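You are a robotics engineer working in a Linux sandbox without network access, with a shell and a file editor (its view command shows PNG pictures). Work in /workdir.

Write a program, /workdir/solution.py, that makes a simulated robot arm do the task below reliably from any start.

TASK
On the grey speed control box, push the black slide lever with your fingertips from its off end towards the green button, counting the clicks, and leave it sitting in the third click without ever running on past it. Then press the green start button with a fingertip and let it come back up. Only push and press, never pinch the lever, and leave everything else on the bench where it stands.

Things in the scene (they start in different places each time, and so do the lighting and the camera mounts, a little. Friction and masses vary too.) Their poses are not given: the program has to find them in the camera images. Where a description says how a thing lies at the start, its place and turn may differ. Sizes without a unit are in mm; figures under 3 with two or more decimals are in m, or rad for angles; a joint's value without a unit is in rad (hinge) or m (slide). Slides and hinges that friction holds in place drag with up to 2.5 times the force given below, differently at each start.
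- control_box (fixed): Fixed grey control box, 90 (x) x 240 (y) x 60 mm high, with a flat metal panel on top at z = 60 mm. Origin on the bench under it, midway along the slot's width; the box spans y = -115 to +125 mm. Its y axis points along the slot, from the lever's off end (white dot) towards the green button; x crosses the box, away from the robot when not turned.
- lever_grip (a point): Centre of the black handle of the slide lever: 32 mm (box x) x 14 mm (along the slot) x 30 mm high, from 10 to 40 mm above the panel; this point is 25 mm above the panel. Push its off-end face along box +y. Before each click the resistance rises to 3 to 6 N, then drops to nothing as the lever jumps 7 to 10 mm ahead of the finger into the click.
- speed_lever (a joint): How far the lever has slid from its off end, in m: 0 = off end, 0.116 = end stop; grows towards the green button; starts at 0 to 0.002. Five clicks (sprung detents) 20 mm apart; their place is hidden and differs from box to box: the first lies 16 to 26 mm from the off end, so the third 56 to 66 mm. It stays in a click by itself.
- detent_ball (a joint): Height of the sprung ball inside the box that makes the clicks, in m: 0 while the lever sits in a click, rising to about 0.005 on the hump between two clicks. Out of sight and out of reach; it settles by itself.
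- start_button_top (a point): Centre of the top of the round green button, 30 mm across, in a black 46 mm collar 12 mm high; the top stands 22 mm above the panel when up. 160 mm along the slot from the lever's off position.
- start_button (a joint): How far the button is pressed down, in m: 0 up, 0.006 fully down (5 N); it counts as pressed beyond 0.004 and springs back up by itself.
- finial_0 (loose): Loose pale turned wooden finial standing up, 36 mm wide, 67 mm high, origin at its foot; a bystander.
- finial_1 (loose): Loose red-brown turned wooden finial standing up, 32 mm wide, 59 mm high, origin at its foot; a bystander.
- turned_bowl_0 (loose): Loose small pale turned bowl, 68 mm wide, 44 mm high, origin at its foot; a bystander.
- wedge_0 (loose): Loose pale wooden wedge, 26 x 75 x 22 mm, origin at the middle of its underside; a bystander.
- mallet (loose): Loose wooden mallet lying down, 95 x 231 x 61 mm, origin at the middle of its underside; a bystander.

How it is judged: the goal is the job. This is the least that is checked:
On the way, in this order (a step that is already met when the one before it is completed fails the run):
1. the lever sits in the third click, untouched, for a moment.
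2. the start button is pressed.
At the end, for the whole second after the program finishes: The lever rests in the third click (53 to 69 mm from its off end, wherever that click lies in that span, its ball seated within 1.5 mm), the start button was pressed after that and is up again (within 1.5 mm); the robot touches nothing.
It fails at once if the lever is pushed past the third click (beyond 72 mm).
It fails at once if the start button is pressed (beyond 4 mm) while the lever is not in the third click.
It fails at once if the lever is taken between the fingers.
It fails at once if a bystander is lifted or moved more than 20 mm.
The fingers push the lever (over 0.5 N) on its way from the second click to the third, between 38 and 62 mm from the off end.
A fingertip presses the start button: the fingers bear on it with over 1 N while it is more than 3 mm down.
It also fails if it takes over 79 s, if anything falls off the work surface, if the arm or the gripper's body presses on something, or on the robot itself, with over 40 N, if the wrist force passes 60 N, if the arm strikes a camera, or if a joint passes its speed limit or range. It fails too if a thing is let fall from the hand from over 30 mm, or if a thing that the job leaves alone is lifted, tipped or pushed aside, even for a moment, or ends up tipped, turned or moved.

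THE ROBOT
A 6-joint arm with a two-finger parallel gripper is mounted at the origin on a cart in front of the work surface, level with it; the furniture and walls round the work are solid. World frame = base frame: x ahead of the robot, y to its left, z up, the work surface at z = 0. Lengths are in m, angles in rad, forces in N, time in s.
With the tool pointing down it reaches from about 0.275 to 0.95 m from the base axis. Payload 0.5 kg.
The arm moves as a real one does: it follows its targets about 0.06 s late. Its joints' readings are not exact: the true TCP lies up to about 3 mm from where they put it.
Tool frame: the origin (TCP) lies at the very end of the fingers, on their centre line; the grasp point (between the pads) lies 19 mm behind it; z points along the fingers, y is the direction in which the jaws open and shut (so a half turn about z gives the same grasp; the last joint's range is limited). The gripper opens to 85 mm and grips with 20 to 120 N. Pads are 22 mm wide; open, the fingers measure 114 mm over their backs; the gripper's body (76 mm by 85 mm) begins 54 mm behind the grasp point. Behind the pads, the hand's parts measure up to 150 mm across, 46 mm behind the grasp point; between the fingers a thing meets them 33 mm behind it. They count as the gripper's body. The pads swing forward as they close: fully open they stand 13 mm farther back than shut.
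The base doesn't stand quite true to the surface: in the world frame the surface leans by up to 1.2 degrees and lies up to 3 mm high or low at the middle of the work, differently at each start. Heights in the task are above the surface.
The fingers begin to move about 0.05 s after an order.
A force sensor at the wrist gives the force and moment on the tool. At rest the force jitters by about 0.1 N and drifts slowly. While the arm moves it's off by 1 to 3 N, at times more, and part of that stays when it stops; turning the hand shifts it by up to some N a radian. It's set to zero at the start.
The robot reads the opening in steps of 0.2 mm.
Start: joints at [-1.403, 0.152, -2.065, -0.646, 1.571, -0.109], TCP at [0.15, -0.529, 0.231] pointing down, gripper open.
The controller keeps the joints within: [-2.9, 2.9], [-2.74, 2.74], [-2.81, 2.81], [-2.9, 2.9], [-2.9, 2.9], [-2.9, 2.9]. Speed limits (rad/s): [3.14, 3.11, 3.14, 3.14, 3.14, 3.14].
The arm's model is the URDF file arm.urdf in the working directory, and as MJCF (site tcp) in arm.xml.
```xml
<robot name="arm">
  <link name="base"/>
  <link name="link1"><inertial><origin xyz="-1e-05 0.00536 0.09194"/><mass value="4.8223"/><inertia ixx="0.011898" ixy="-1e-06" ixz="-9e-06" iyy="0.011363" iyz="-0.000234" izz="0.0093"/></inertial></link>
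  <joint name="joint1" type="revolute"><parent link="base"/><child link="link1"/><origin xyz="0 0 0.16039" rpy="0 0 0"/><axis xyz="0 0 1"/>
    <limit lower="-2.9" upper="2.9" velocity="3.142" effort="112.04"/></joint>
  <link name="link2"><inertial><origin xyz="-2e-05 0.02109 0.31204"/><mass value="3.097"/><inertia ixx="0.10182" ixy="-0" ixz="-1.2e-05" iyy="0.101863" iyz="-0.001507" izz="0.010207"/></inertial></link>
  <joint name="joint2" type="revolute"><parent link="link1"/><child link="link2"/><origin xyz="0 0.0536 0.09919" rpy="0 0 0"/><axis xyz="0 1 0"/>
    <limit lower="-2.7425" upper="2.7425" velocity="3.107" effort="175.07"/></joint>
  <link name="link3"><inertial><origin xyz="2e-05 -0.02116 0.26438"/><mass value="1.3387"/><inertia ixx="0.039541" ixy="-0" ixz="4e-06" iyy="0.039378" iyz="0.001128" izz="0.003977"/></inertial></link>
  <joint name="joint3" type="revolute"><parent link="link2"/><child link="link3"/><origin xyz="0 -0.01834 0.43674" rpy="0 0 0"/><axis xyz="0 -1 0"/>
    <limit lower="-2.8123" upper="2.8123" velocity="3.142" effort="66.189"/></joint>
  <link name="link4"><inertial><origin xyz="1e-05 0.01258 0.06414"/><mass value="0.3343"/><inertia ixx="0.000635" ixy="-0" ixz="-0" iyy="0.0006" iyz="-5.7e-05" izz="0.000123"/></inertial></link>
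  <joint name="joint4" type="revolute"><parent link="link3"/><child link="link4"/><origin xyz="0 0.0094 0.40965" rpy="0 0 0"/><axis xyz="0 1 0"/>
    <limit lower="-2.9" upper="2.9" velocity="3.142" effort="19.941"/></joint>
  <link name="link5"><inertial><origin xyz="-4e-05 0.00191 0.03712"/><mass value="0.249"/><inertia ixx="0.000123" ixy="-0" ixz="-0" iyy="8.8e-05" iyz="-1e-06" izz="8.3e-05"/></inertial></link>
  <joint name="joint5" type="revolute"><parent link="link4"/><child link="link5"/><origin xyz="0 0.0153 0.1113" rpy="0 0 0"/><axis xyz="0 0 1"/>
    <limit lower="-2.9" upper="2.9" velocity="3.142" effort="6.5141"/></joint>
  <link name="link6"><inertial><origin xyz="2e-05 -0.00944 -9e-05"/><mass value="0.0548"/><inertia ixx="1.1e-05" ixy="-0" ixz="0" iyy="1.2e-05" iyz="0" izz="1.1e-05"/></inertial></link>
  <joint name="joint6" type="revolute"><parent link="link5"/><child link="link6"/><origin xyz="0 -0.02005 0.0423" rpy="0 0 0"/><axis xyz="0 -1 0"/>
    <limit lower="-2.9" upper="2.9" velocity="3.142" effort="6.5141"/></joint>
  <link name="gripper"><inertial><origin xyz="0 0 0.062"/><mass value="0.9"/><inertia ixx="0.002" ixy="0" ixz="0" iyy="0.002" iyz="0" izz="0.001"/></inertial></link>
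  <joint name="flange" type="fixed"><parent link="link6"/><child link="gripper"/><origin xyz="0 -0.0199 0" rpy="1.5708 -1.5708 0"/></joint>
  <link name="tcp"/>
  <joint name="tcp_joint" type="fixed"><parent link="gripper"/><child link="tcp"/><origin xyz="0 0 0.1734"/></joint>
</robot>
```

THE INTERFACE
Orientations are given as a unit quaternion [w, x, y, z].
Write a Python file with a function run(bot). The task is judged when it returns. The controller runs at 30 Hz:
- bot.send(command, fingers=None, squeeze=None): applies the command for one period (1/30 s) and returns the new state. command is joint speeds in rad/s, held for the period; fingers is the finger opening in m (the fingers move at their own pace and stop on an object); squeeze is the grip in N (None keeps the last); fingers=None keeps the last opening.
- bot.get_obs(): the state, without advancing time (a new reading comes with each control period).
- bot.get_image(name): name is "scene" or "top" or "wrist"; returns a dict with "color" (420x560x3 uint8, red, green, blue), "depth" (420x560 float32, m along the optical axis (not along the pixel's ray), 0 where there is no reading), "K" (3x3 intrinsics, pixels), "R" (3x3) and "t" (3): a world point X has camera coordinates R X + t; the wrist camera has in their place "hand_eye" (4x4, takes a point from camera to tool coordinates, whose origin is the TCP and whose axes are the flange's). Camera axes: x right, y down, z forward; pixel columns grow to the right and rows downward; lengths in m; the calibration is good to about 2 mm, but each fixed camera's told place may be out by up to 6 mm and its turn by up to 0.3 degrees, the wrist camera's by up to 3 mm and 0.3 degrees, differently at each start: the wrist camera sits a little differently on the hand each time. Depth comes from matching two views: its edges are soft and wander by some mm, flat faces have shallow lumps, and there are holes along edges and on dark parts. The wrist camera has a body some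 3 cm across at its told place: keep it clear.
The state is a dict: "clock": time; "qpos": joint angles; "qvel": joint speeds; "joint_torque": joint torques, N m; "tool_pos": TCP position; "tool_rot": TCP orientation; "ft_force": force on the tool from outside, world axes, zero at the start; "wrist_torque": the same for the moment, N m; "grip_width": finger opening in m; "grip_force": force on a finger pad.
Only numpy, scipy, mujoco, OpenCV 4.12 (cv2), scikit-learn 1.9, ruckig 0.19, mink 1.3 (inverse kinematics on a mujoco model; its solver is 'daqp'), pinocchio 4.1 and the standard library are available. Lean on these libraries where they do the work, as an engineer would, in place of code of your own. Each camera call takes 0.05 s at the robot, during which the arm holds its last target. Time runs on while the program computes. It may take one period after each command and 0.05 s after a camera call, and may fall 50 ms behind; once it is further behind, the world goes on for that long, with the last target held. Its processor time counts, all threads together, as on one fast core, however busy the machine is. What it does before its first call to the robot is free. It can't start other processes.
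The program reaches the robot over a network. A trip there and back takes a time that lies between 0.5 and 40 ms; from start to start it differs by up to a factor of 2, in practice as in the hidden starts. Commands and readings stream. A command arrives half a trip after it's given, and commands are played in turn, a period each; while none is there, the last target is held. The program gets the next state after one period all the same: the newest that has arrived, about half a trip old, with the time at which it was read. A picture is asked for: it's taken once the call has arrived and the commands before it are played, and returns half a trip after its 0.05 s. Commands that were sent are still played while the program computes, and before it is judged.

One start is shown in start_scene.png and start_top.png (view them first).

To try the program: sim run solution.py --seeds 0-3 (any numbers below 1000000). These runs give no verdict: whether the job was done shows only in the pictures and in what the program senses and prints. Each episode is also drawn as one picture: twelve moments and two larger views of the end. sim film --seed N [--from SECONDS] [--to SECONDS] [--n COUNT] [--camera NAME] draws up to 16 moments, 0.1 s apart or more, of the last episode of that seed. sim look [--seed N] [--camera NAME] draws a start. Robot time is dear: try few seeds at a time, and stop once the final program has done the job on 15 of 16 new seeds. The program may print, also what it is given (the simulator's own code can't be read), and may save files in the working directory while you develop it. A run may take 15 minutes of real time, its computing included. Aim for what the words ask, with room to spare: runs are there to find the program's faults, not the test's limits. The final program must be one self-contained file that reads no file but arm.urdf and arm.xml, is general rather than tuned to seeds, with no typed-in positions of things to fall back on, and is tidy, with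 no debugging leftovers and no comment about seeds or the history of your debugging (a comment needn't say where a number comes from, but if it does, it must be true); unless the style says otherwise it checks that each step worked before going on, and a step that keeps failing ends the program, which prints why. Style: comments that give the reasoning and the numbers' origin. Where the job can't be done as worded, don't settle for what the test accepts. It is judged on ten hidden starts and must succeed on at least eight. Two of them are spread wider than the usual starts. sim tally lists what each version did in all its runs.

View /workdir/start_scene.png

View /workdir/start_top.png

```bash
cd /workdir; ls -la; cat arm.xml; sim --help; nproc
```

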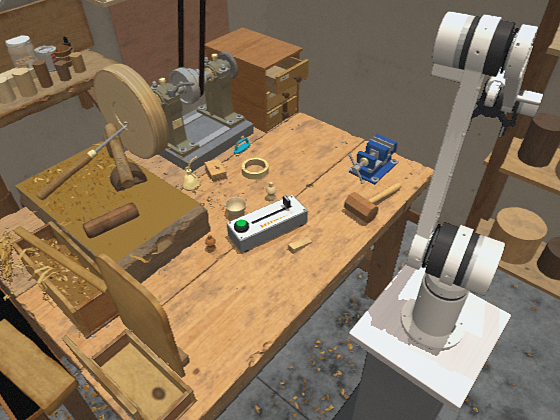

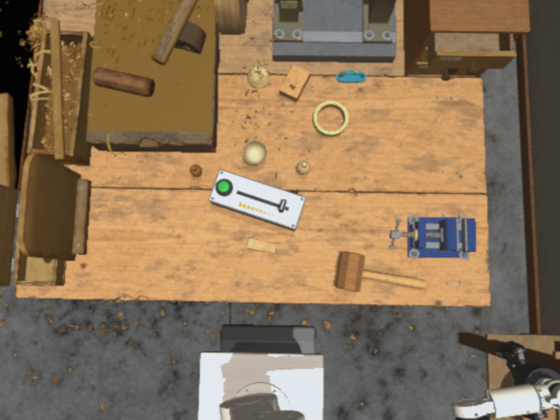

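```text
total 740
drwxr-xr-x  3 agent agent   4096 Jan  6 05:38 .
drwxr-xr-x 23 root  root    4096 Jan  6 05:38 ..
-rw-r--r--  1 agent agent   3036 Jan  1  1970 arm.urdf
-rw-r--r--  1 agent agent   2071 Jan  1  1970 arm.xml
drwxr-xr-x  2 agent agent   4096 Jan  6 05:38 pics
-rw-r--r--  1 agent agent 439523 Jan  1  1970 start_scene.png
-rw-r--r--  1 agent agent 294440 Jan  1  1970 start_top.png
<mujoco model="arm">
  <compiler angle="radian" eulerseq="XYZ"/>
  <worldbody>
    <body name="link1" pos="0 0 0.16039" euler="0 0 0">
      <joint name="joint1" axis="0 0 1" range="-2.9 2.9" armature="2.5"/>
      <inertial pos="-1e-05 0.00536 0.09194" mass="4.8223" fullinertia="0.011898 0.011363 0.0093 -1e-06 -9e-06 -0.000234"/>
      <body name="link2" pos="0 0.0536 0.09919" euler="0 0 0">
        <joint name="joint2" axis="0 1 0" range="-2.7425 2.7425" armature="6.57"/>
        <inertial pos="-2e-05 0.02109 0.31204" mass="3.097" fullinertia="0.10182 0.101863 0.010207 -0 -1.2e-05 -0.001507"/>
        <body name="link3" pos="0 -0.01834 0.43674" euler="0 0 0">
          <joint name="joint3" axis="0 -1 0" range="-2.8123 2.8123" armature="1.48"/>
          <inertial pos="2e-05 -0.02116 0.26438" mass="1.3387" fullinertia="0.039541 0.039378 0.003977 -0 4e-06 0.001128"/>
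          <body name="link4" pos="0 0.0094 0.40965" euler="0 0 0">
            <joint name="joint4" axis="0 1 0" range="-2.9 2.9" armature="0.166"/>
            <inertial pos="1e-05 0.01258 0.06414" mass="0.3343" fullinertia="0.000635 0.0006 0.000123 -0 -0 -5.7e-05"/>
            <body name="link5" pos="0 0.0153 0.1113" euler="0 0 0">
              <joint name="joint5" axis="0 0 1" range="-2.9 2.9" armature="0.0169"/>
              <inertial pos="-4e-05 0.00191 0.03712" mass="0.249" fullinertia="0.000123 8.8e-05 8.3e-05 -0 -0 -1e-06"/>
              <body name="link6" pos="0 -0.02005 0.0423" euler="0 0 0">
                <joint name="joint6" axis="0 -1 0" range="-2.9 2.9" armature="0.0121"/>
                <inertial pos="2e-05 -0.00944 -9e-05" mass="0.0548" fullinertia="1.1e-05 1.2e-05 1.1e-05 -0 0 0"/>
                <body name="gripper" pos="0 -0.0199 0" euler="1.5708 -1.5708 0">
                  <inertial pos="0 0 0.062" mass="0.9" diaginertia="0.002 0.002 0.001"/>
                  <site name="tcp" pos="0 0 0.1734"/>
                </body>
              </body>
            </body>
          </body>
        </body>
      </body>
    </body>
  </worldbody>
</mujoco>usage: sim [-h] {run,look,film,tally} ...

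positional arguments:
  {run,look,film,tally}

options:
  -h, --help            show this help message and exit
4
```

```bash
cd /workdir; sim run --help; sim look --help; sim film --help; for s in 1 2 3 4 5 6; do sim look --seed $s --camera top; done; sim look --seed 1 --camera wrist; ls pics
```

```text
usage: sim run [-h] [--seeds SEEDS] [--film] program

positional arguments:
  program

options:
  -h, --help     show this help message and exit
  --seeds SEEDS
  --film
usage: sim look [-h] [--seed SEED] [--camera CAMERA]

options:
  -h, --help       show this help message and exit
  --seed SEED
  --camera CAMERA
usage: sim film [-h] [--seed SEED] [--from START] [--to STOP] [--n N]
                [--camera CAMERA]

options:
  -h, --help       show this help message and exit
  --seed SEED
  --from START
  --to STOP
  --n N
  --camera CAMERA
picture: /workdir/pics/look_1.png
picture: /workdir/pics/look_2.png
picture: /workdir/pics/look_3.png
picture: /workdir/pics/look_4.png
picture: /workdir/pics/look_5.png
picture: /workdir/pics/look_6.png
picture: /workdir/pics/look_7.png
look_1.png
look_2.png
look_3.png
look_4.png
look_5.png
look_6.png
look_7.png
```

```bash
cd /workdir; python -c "
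import cv2,numpy as np
ims=[cv2.imread(f'pics/look_{i}.png') for i in range(1,7)]
print(ims[0].shape)
ims=[cv2.resize(i,(560,420)) for i in ims]
cv2.imwrite('m.png',np.vstack([np.hstack(ims[:3]),np.hstack(ims[3:])]))"
```

View /workdir/m.png

View /workdir/pics/look_7.png

```text
(420, 560, 3)
```

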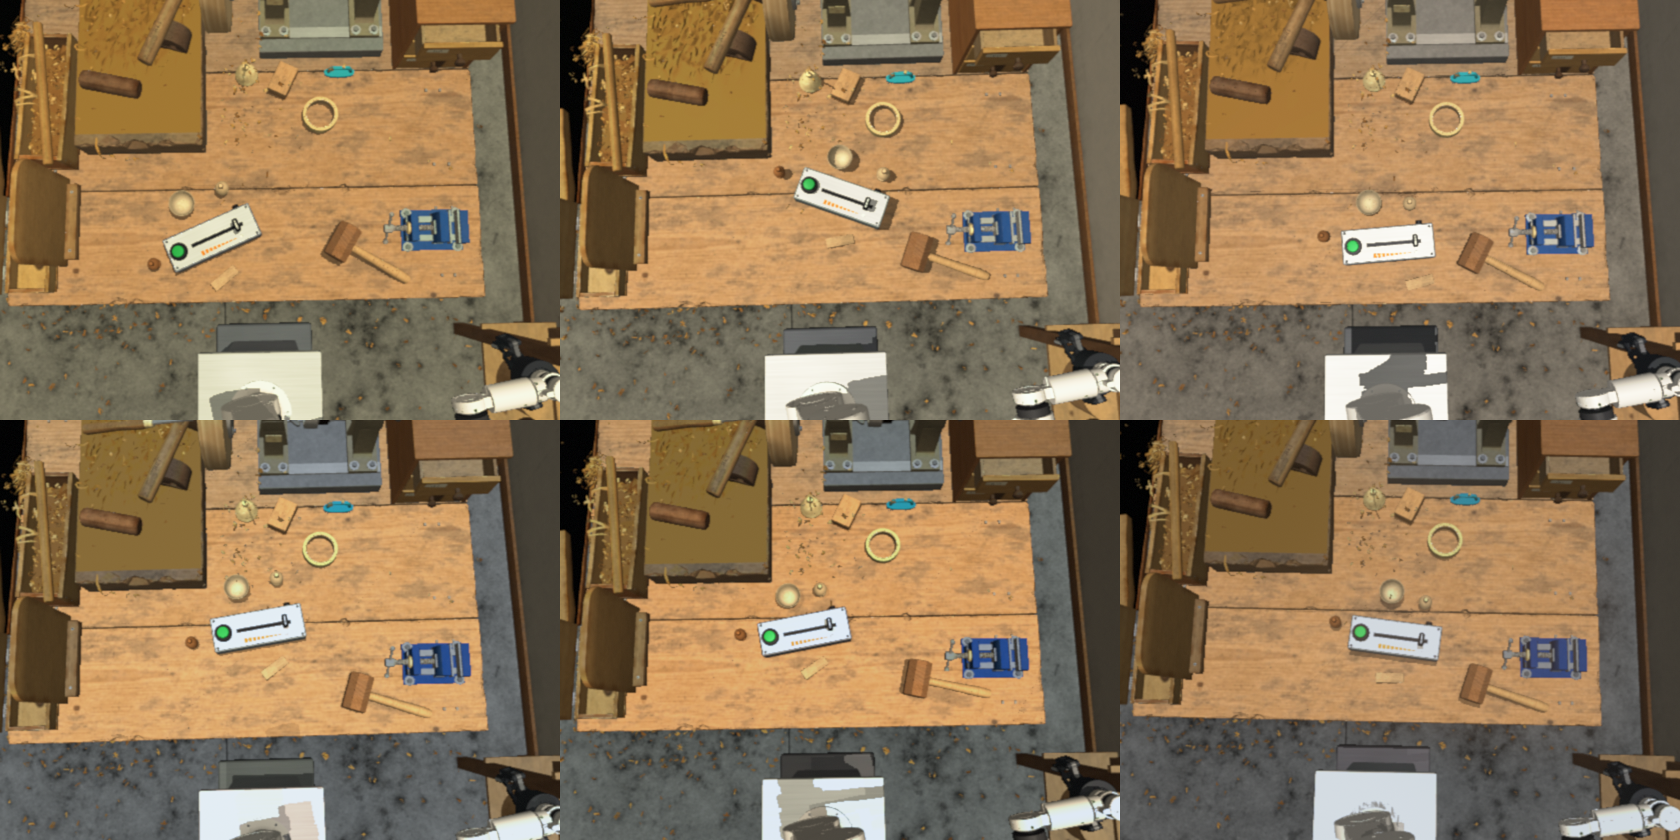

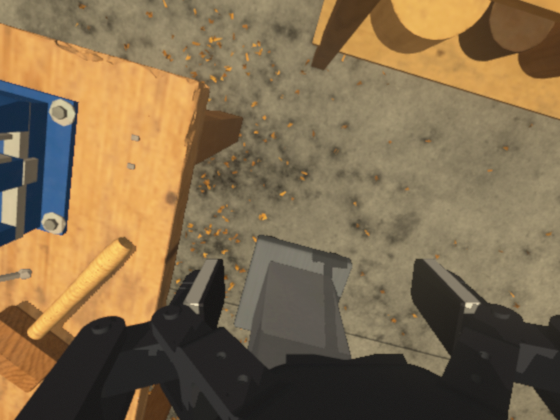

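```bash
cd /workdir; mkdir -p d; cat > cap.py <<'E'
import pickle,time,numpy as np
def run(bot):
    o=bot.get_obs(); print(o)
    d={n:bot.get_image(n) for n in('top','scene','wrist')}
    for n in d: print(n,{k:v for k,v in d[n].items() if k not in('color','depth')})
    d['obs']=o
    pickle.dump(d,open('d/cap.pkl','wb'))
E
sim run cap.py --seeds 1
```

```text
seed 1: ran (1.47 s)
  peaks (forces smoothed over 0.04 s; joint_speed as a share of its limit): {'wrist_N': 0.02, 'joint_speed': 0.0}
  printed:
    {'clock': 0.0, 'qpos': array([-1.40320538,  0.15216381, -2.06586961, -0.64537449,  1.57079751,
           -0.10918415]), 'qvel': array([-0.00050238,  0.00055377, -0.00261443, -0.00055548,  0.00306117,
            0.00239371]), 'joint_torque': array([ 2.20064963e-01, -1.64700496e+01,  9.72114551e+00, -2.03752321e+00,
            2.21156213e-02,  4.77924545e-03]), 'tool_pos': array([ 0.15023073, -0.52854727,  0.23062528]), 'tool_rot': array([-6.39450045e-04,  7.97889028e-01, -6.02803643e-01, -6.77070396e-04]), 'ft_force': array([0., 0., 0.]), 'wrist_torque': array([0.01304643, 0.00869712, 0.00491604]), 'grip_force': 0.0, 'grip_width': 0.085505}
    top {'K': array([[516.31055171,   0.        , 277.7619864 ],
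           [  0.        , 516.31055171, 208.56868769],
           [  0.        ,   0.        ,   1.        ]]), 'R': array([[-0.01907428, -0.99980232,  0.00561236],
           [-0.99325152,  0.01830641, -0.1145264 ],
           [ 0.11440102, -0.007759  , -0.99340435]]), 't': array([-0.03828936,  0.51737667,  1.32537117])}
    scene {'K': array([[455.73266049,   0.        , 282.12020576],
           [  0.        , 455.73266049, 204.42236061],
           [  0.        ,   0.        ,   1.        ]]), 'R': array([[-0.76140241, -0.64821621,  0.0090615 ],
           [-0.44899962,  0.51721477, -0.72862077],
           [ 0.46761705, -0.55884222, -0.68485741]]), 't': array([0.40368799, 0.31512564, 1.18450511])}
    wrist {'K': array([[315.61441039,   0.        , 281.96969567],
           [  0.        , 315.61441039, 204.09877114],
           [  0.        ,   0.        ,   1.        ]]), 'hand_eye': array([[ 4.67463757e-04, -9.60516265e-01, -2.78223446e-01,
             7.03620707e-02],
           [ 9.99999694e-01,  2.74532811e-04,  7.32398319e-04,
            -1.85183180e-02],
           [-6.27099033e-04, -2.78223703e-01,  9.60516100e-01,
            -1.42062523e-01],
           [ 0.00000000e+00,  0.00000000e+00,  0.00000000e+00,
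             1.00000000e+00]])}
1 run
```

```bash
cd /workdir; cat > v.py <<'E'
import pickle,numpy as np,cv2
d=pickle.load(open('d/cap.pkl','rb'))
def cloud(im):
    v,u=np.mgrid[:420,:560];z=im['depth'];K=im['K']
    P=np.dstack([(u-K[0,2])/K[0,0]*z,(v-K[1,2])/K[1,1]*z,z])
    return (P-im['t'])@im['R']
rows=[]
for n in('top','scene'):
    P=cloud(d[n]);h=cv2.applyColorMap(np.clip((P[...,2]+.02)/.4*255,0,255).astype('u1'),cv2.COLORMAP_TURBO);h[d[n]['depth']==0]=0
    rows.append(np.hstack([d[n]['color'][...,::-1],h]))
P=cloud(d['top']);h=cv2.applyColorMap(np.clip((P[...,2]+.01)/.12*255,0,255).astype('u1'),cv2.COLORMAP_TURBO);h[d['top']['depth']==0]=0
rows.append(np.hstack([cv2.resize(a[180:285,140:280],None,fx=4,fy=4,interpolation=0) for a in(d['top']['color'][...,::-1],h)]))
cv2.imwrite('m.png',np.vstack(rows))
print(P[251,178],P[225,237])
E
python v.py
```

View /workdir/m.png

```text
[0.40874438 0.2045944  0.07608919] [0.47060437 0.05537732 0.08542814]
```

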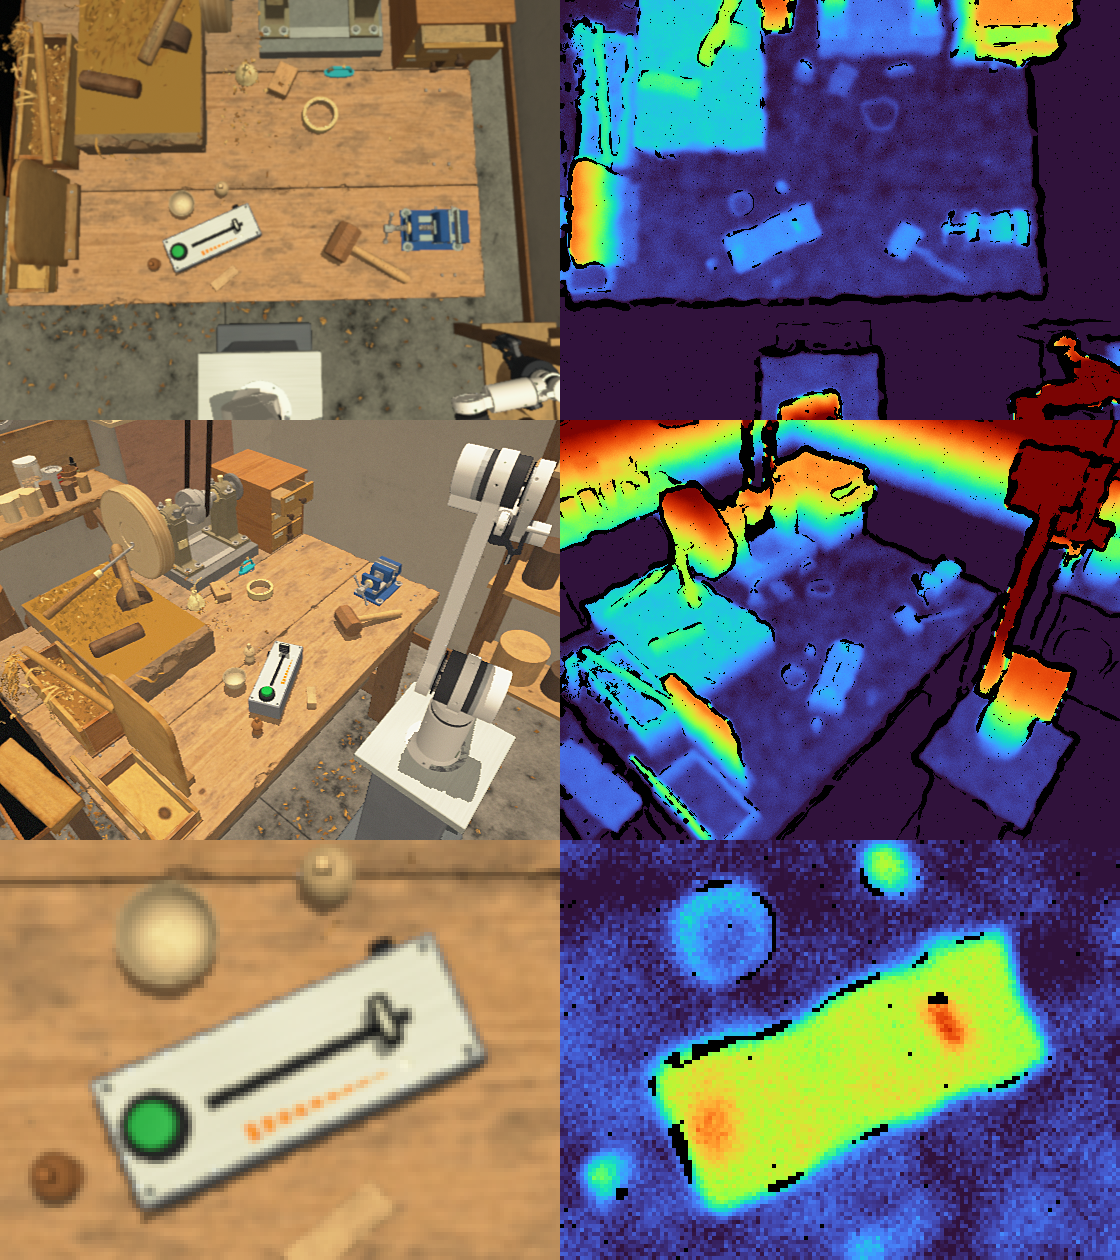

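```bash
cd /workdir; cat > base.py <<'E'
import cv2, mujoco, numpy as np
from ruckig import InputParameter, Ruckig, Trajectory
from scipy.spatial.transform import Rotation
DT=1/30
class Arm:
    def __init__(self, bot):
        self.bot=bot
        self.model=mujoco.MjModel.from_xml_path("arm.xml"); self.data=mujoco.MjData(self.model)
        self.obs=bot.get_obs(); self.q=np.array(self.obs["qpos"]); self.log=[]
    def fk(self,q):
        self.data.qpos[:]=q; mujoco.mj_kinematics(self.model,self.data); mujoco.mj_comPos(self.model,self.data)
        return self.data.site_xpos[0].copy(), self.data.site_xmat[0].reshape(3,3).copy()
    def ik(self,p,R):
        q=self.q.copy(); J=np.zeros((6,6))
        for _ in range(100):
            p0,R0=self.fk(q); e=np.r_[p-p0,Rotation.from_matrix(R@R0.T).as_rotvec()]
            if np.abs(e).max()<1e-6: return q
            mujoco.mj_jacSite(self.model,self.data,J[:3],J[3:],0)
            dq=np.linalg.solve(J,e); q+=dq*min(1,.3/np.abs(dq).max())
        raise RuntimeError
    def step(self,q,**k):
        o=self.obs=self.bot.send((q-self.q)/DT,**k); self.q=q
        self.log.append(np.r_[o['clock'],self.fk(q)[0],o['tool_pos'],o['ft_force'],o['wrist_torque'],o['grip_width'],o['grip_force']])
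    def hold(self,t,**k):
        for _ in range(round(t/DT)): self.step(self.q,**k)
    def prof(self,L,v,a):
        i=InputParameter(1); i.target_position=[L]; i.max_velocity=[v]; i.max_acceleration=[a]; i.max_jerk=[a*8]
        t=Trajectory(1); Ruckig(1).calculate(i,t)
        return [t.at_time(min(s,t.duration))[0][0]/L for s in np.arange(DT,t.duration+DT,DT)]
    def movej(self,q):
        q0=self.q
        for s in self.prof(np.abs(q-q0).max(),.8,1.5): self.step(q0+s*(q-q0))
    def line(self,p,R,v=.1):
        p0,_=self.fk(self.q)
        for s in self.prof(np.linalg.norm(p-p0),v,.3): self.step(self.ik(p0+s*(p-p0),R))
def cloud(im,R,t):
    v,u=np.mgrid[:420,:560];z=im['depth'];K=im['K']
    return np.dstack([(u-K[0,2])/K[0,0]*z,(v-K[1,2])/K[1,1]*z,z])@R.T+t
def coarse(im):
    P=cloud(im,im['R'].T,-im['R'].T@im['t'])
    h=cv2.cvtColor(im['color'],cv2.COLOR_RGB2HSV)
    g=(h[...,0]>50)&(h[...,0]<80)&(h[...,1]>110)&(h[...,2]>50)&(P[...,2]>.04)&(P[...,2]<.12)
    n,l,s,c=cv2.connectedComponentsWithStats(g.astype('u1')); k=1+s[1:,4].argmax()
    b=np.median(P[l==k],0)
    m=(P[...,2]>.04)&(P[...,2]<.12)&(h[...,1]<60)&(h[...,2]>110)&(np.linalg.norm(P-b,axis=2)<.24)
    n,l,s,c=cv2.connectedComponentsWithStats(m.astype('u1')); k=1+s[1:,4].argmax()
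    Q=P[l==k]; (cx,cy),(w,hh),a=cv2.minAreaRect(Q[:,:2].astype('f4')); a=np.radians(a+(90 if hh>w else 0))
    y=np.array([np.cos(a),np.sin(a),0]); c=np.array([cx,cy,np.median(Q[:,2])])
    if y@(b-c)<0:y=-y
    print(b,c,y,w,hh)
    return b,c,y
E
cat base.py > cap.py; cat >> cap.py <<'E'
import pickle
def run(bot):
    a=Arm(bot); b,c,y=coarse(bot.get_image('top'))
    z=np.array([0,0,1.]); x=np.cross(y,z); R=np.c_[x,-y,-z]
    D=[]
    def snap():
        a.hold(.5); im=bot.get_image('wrist'); im['obs']=a.obs; D.append(im)
    a.hold(.1,fingers=0.,squeeze=40)
    a.movej(a.ik(c-.05*x+.17*z,R)); snap()
    a.line(c-.05*x+.08*z,R); snap()
    a.line(b-.16*y-.035*y+(c[2]-b[2]+.08)*z,R); snap()
    a.line(b-.16*y-.035*y+(c[2]-b[2]+.022)*z,R,.04); snap()
    D.append(bot.get_image('scene'))
    pickle.dump((D,np.array(a.log),b,c,y),open('d/cap2.pkl','wb'))
E
sim run cap.py --seeds 1; python -c "
import pickle,cv2,numpy as np
D=pickle.load(open('d/cap2.pkl','rb'))[0]
def dv(i):
    h=cv2.applyColorMap(np.clip((i['depth']-.05)/.35*255,0,255).astype('u1'),cv2.COLORMAP_TURBO);h[i['depth']==0]=0;return h
cv2.imwrite('m.png',np.vstack([np.hstack([i['color'][...,::-1],dv(i)]) for i in D[:4]]))"
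```

View /workdir/m.png

```text
seed 1: ran (11.08 s)
  peaks (forces smoothed over 0.04 s; joint_speed as a share of its limit): {'wrist_N': 0.98, 'joint_speed': 0.26}
  printed:
    [0.40893057 0.20539596 0.07307326] [0.44474906 0.12283932 0.05506676] [-0.39398491  0.91911691  0.        ] 0.08870072662830353 0.23725353181362152
seed 1 drawn, picture: /workdir/pics/film_2_1.png
1 run
```

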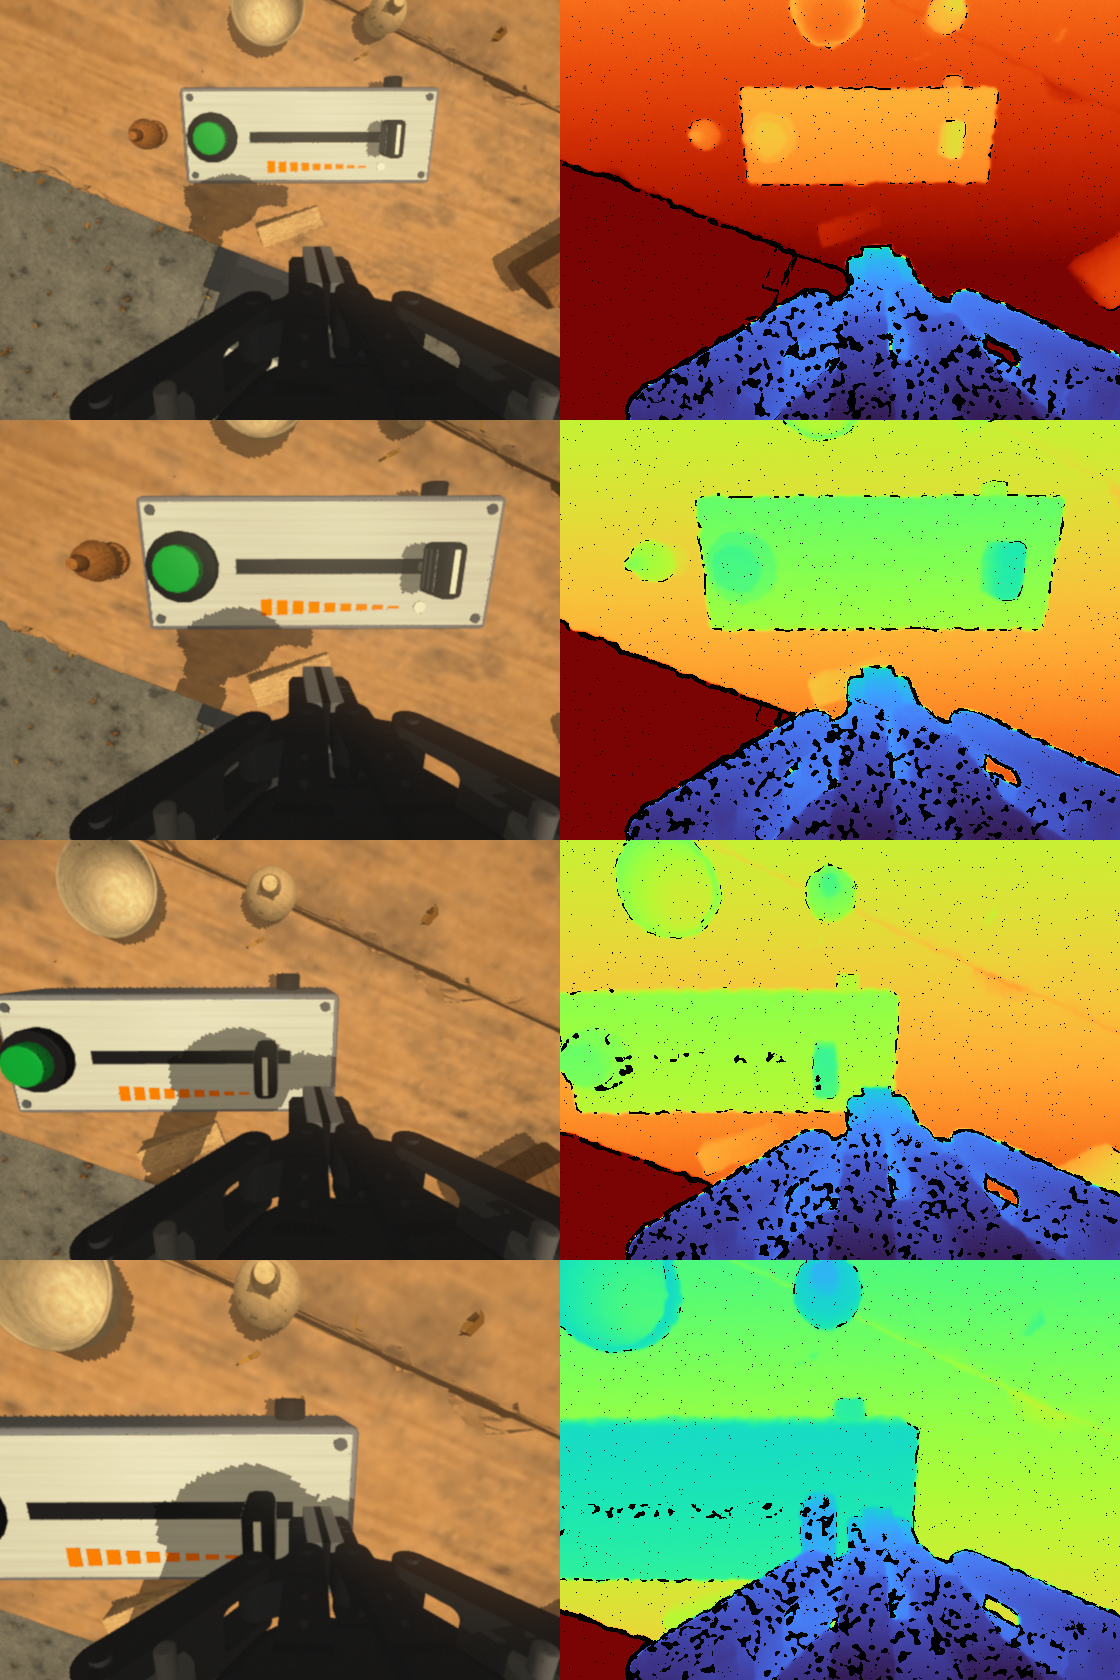

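```bash
cd /workdir; cat > v.py <<'E'
import pickle,numpy as np,cv2
from base import *
import matplotlib; matplotlib.use('Agg'); import matplotlib.pyplot as plt
D,L,b,c,y=pickle.load(open('d/cap2.pkl','rb'))
z=np.array([0,0,1.]);x=np.cross(y,z);B=np.c_[x,y,z]
f,ax=plt.subplots(3,2,figsize=(16,15));ax=ax.ravel()
im=D[0];H=im['hand_eye'];P=cloud(im,H[:3,:3],H[:3,3])[im['depth']>0]*1e3;P=P[P[:,2]<20]
ax[0].scatter(P[:,1],-P[:,2],c=P[:,0],s=2,vmin=0,vmax=30);ax[0].set_xlim(-60,60);ax[0].set_ylim(-10,80);ax[0].grid()
for k,im in enumerate(D[:4]):
    o=im['obs'];R=Rotation.from_quat(o['tool_rot'],scalar_first=True).as_matrix();H=im['hand_eye']
    P=cloud(im,R@H[:3,:3],R@H[:3,3]+o['tool_pos']);Q=(P-c)@B*1e3;ok=(im['depth']>0)&(abs(Q[...,0])<50)&(abs(Q[...,1])<130)&(Q[...,2]<60)
    ax[k+1].scatter(Q[ok][:,1],Q[ok][:,2],c=im['color'][ok]/255,s=2);ax[k+1].set_ylim(-10,60);ax[k+1].grid()
ax[5].plot(L[:,0],L[:,7:10]@B);ax[5].plot(L[:,0],np.clip((L[:,4:7]-L[:,1:4])@B*1e3,-3,3),':');ax[5].grid()
plt.tight_layout();plt.savefig('m.png',dpi=90)
print(L[-1])
E
python v.py
```

View /workdir/m.png

```text
Traceback (most recent call last):
  File "/workdir/v.py", line 3, in <module>
    import matplotlib; matplotlib.use('Agg'); import matplotlib.pyplot as plt
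    ^^^^^^^^^^^^^^^^^
ModuleNotFoundError: No module named 'matplotlib'
```

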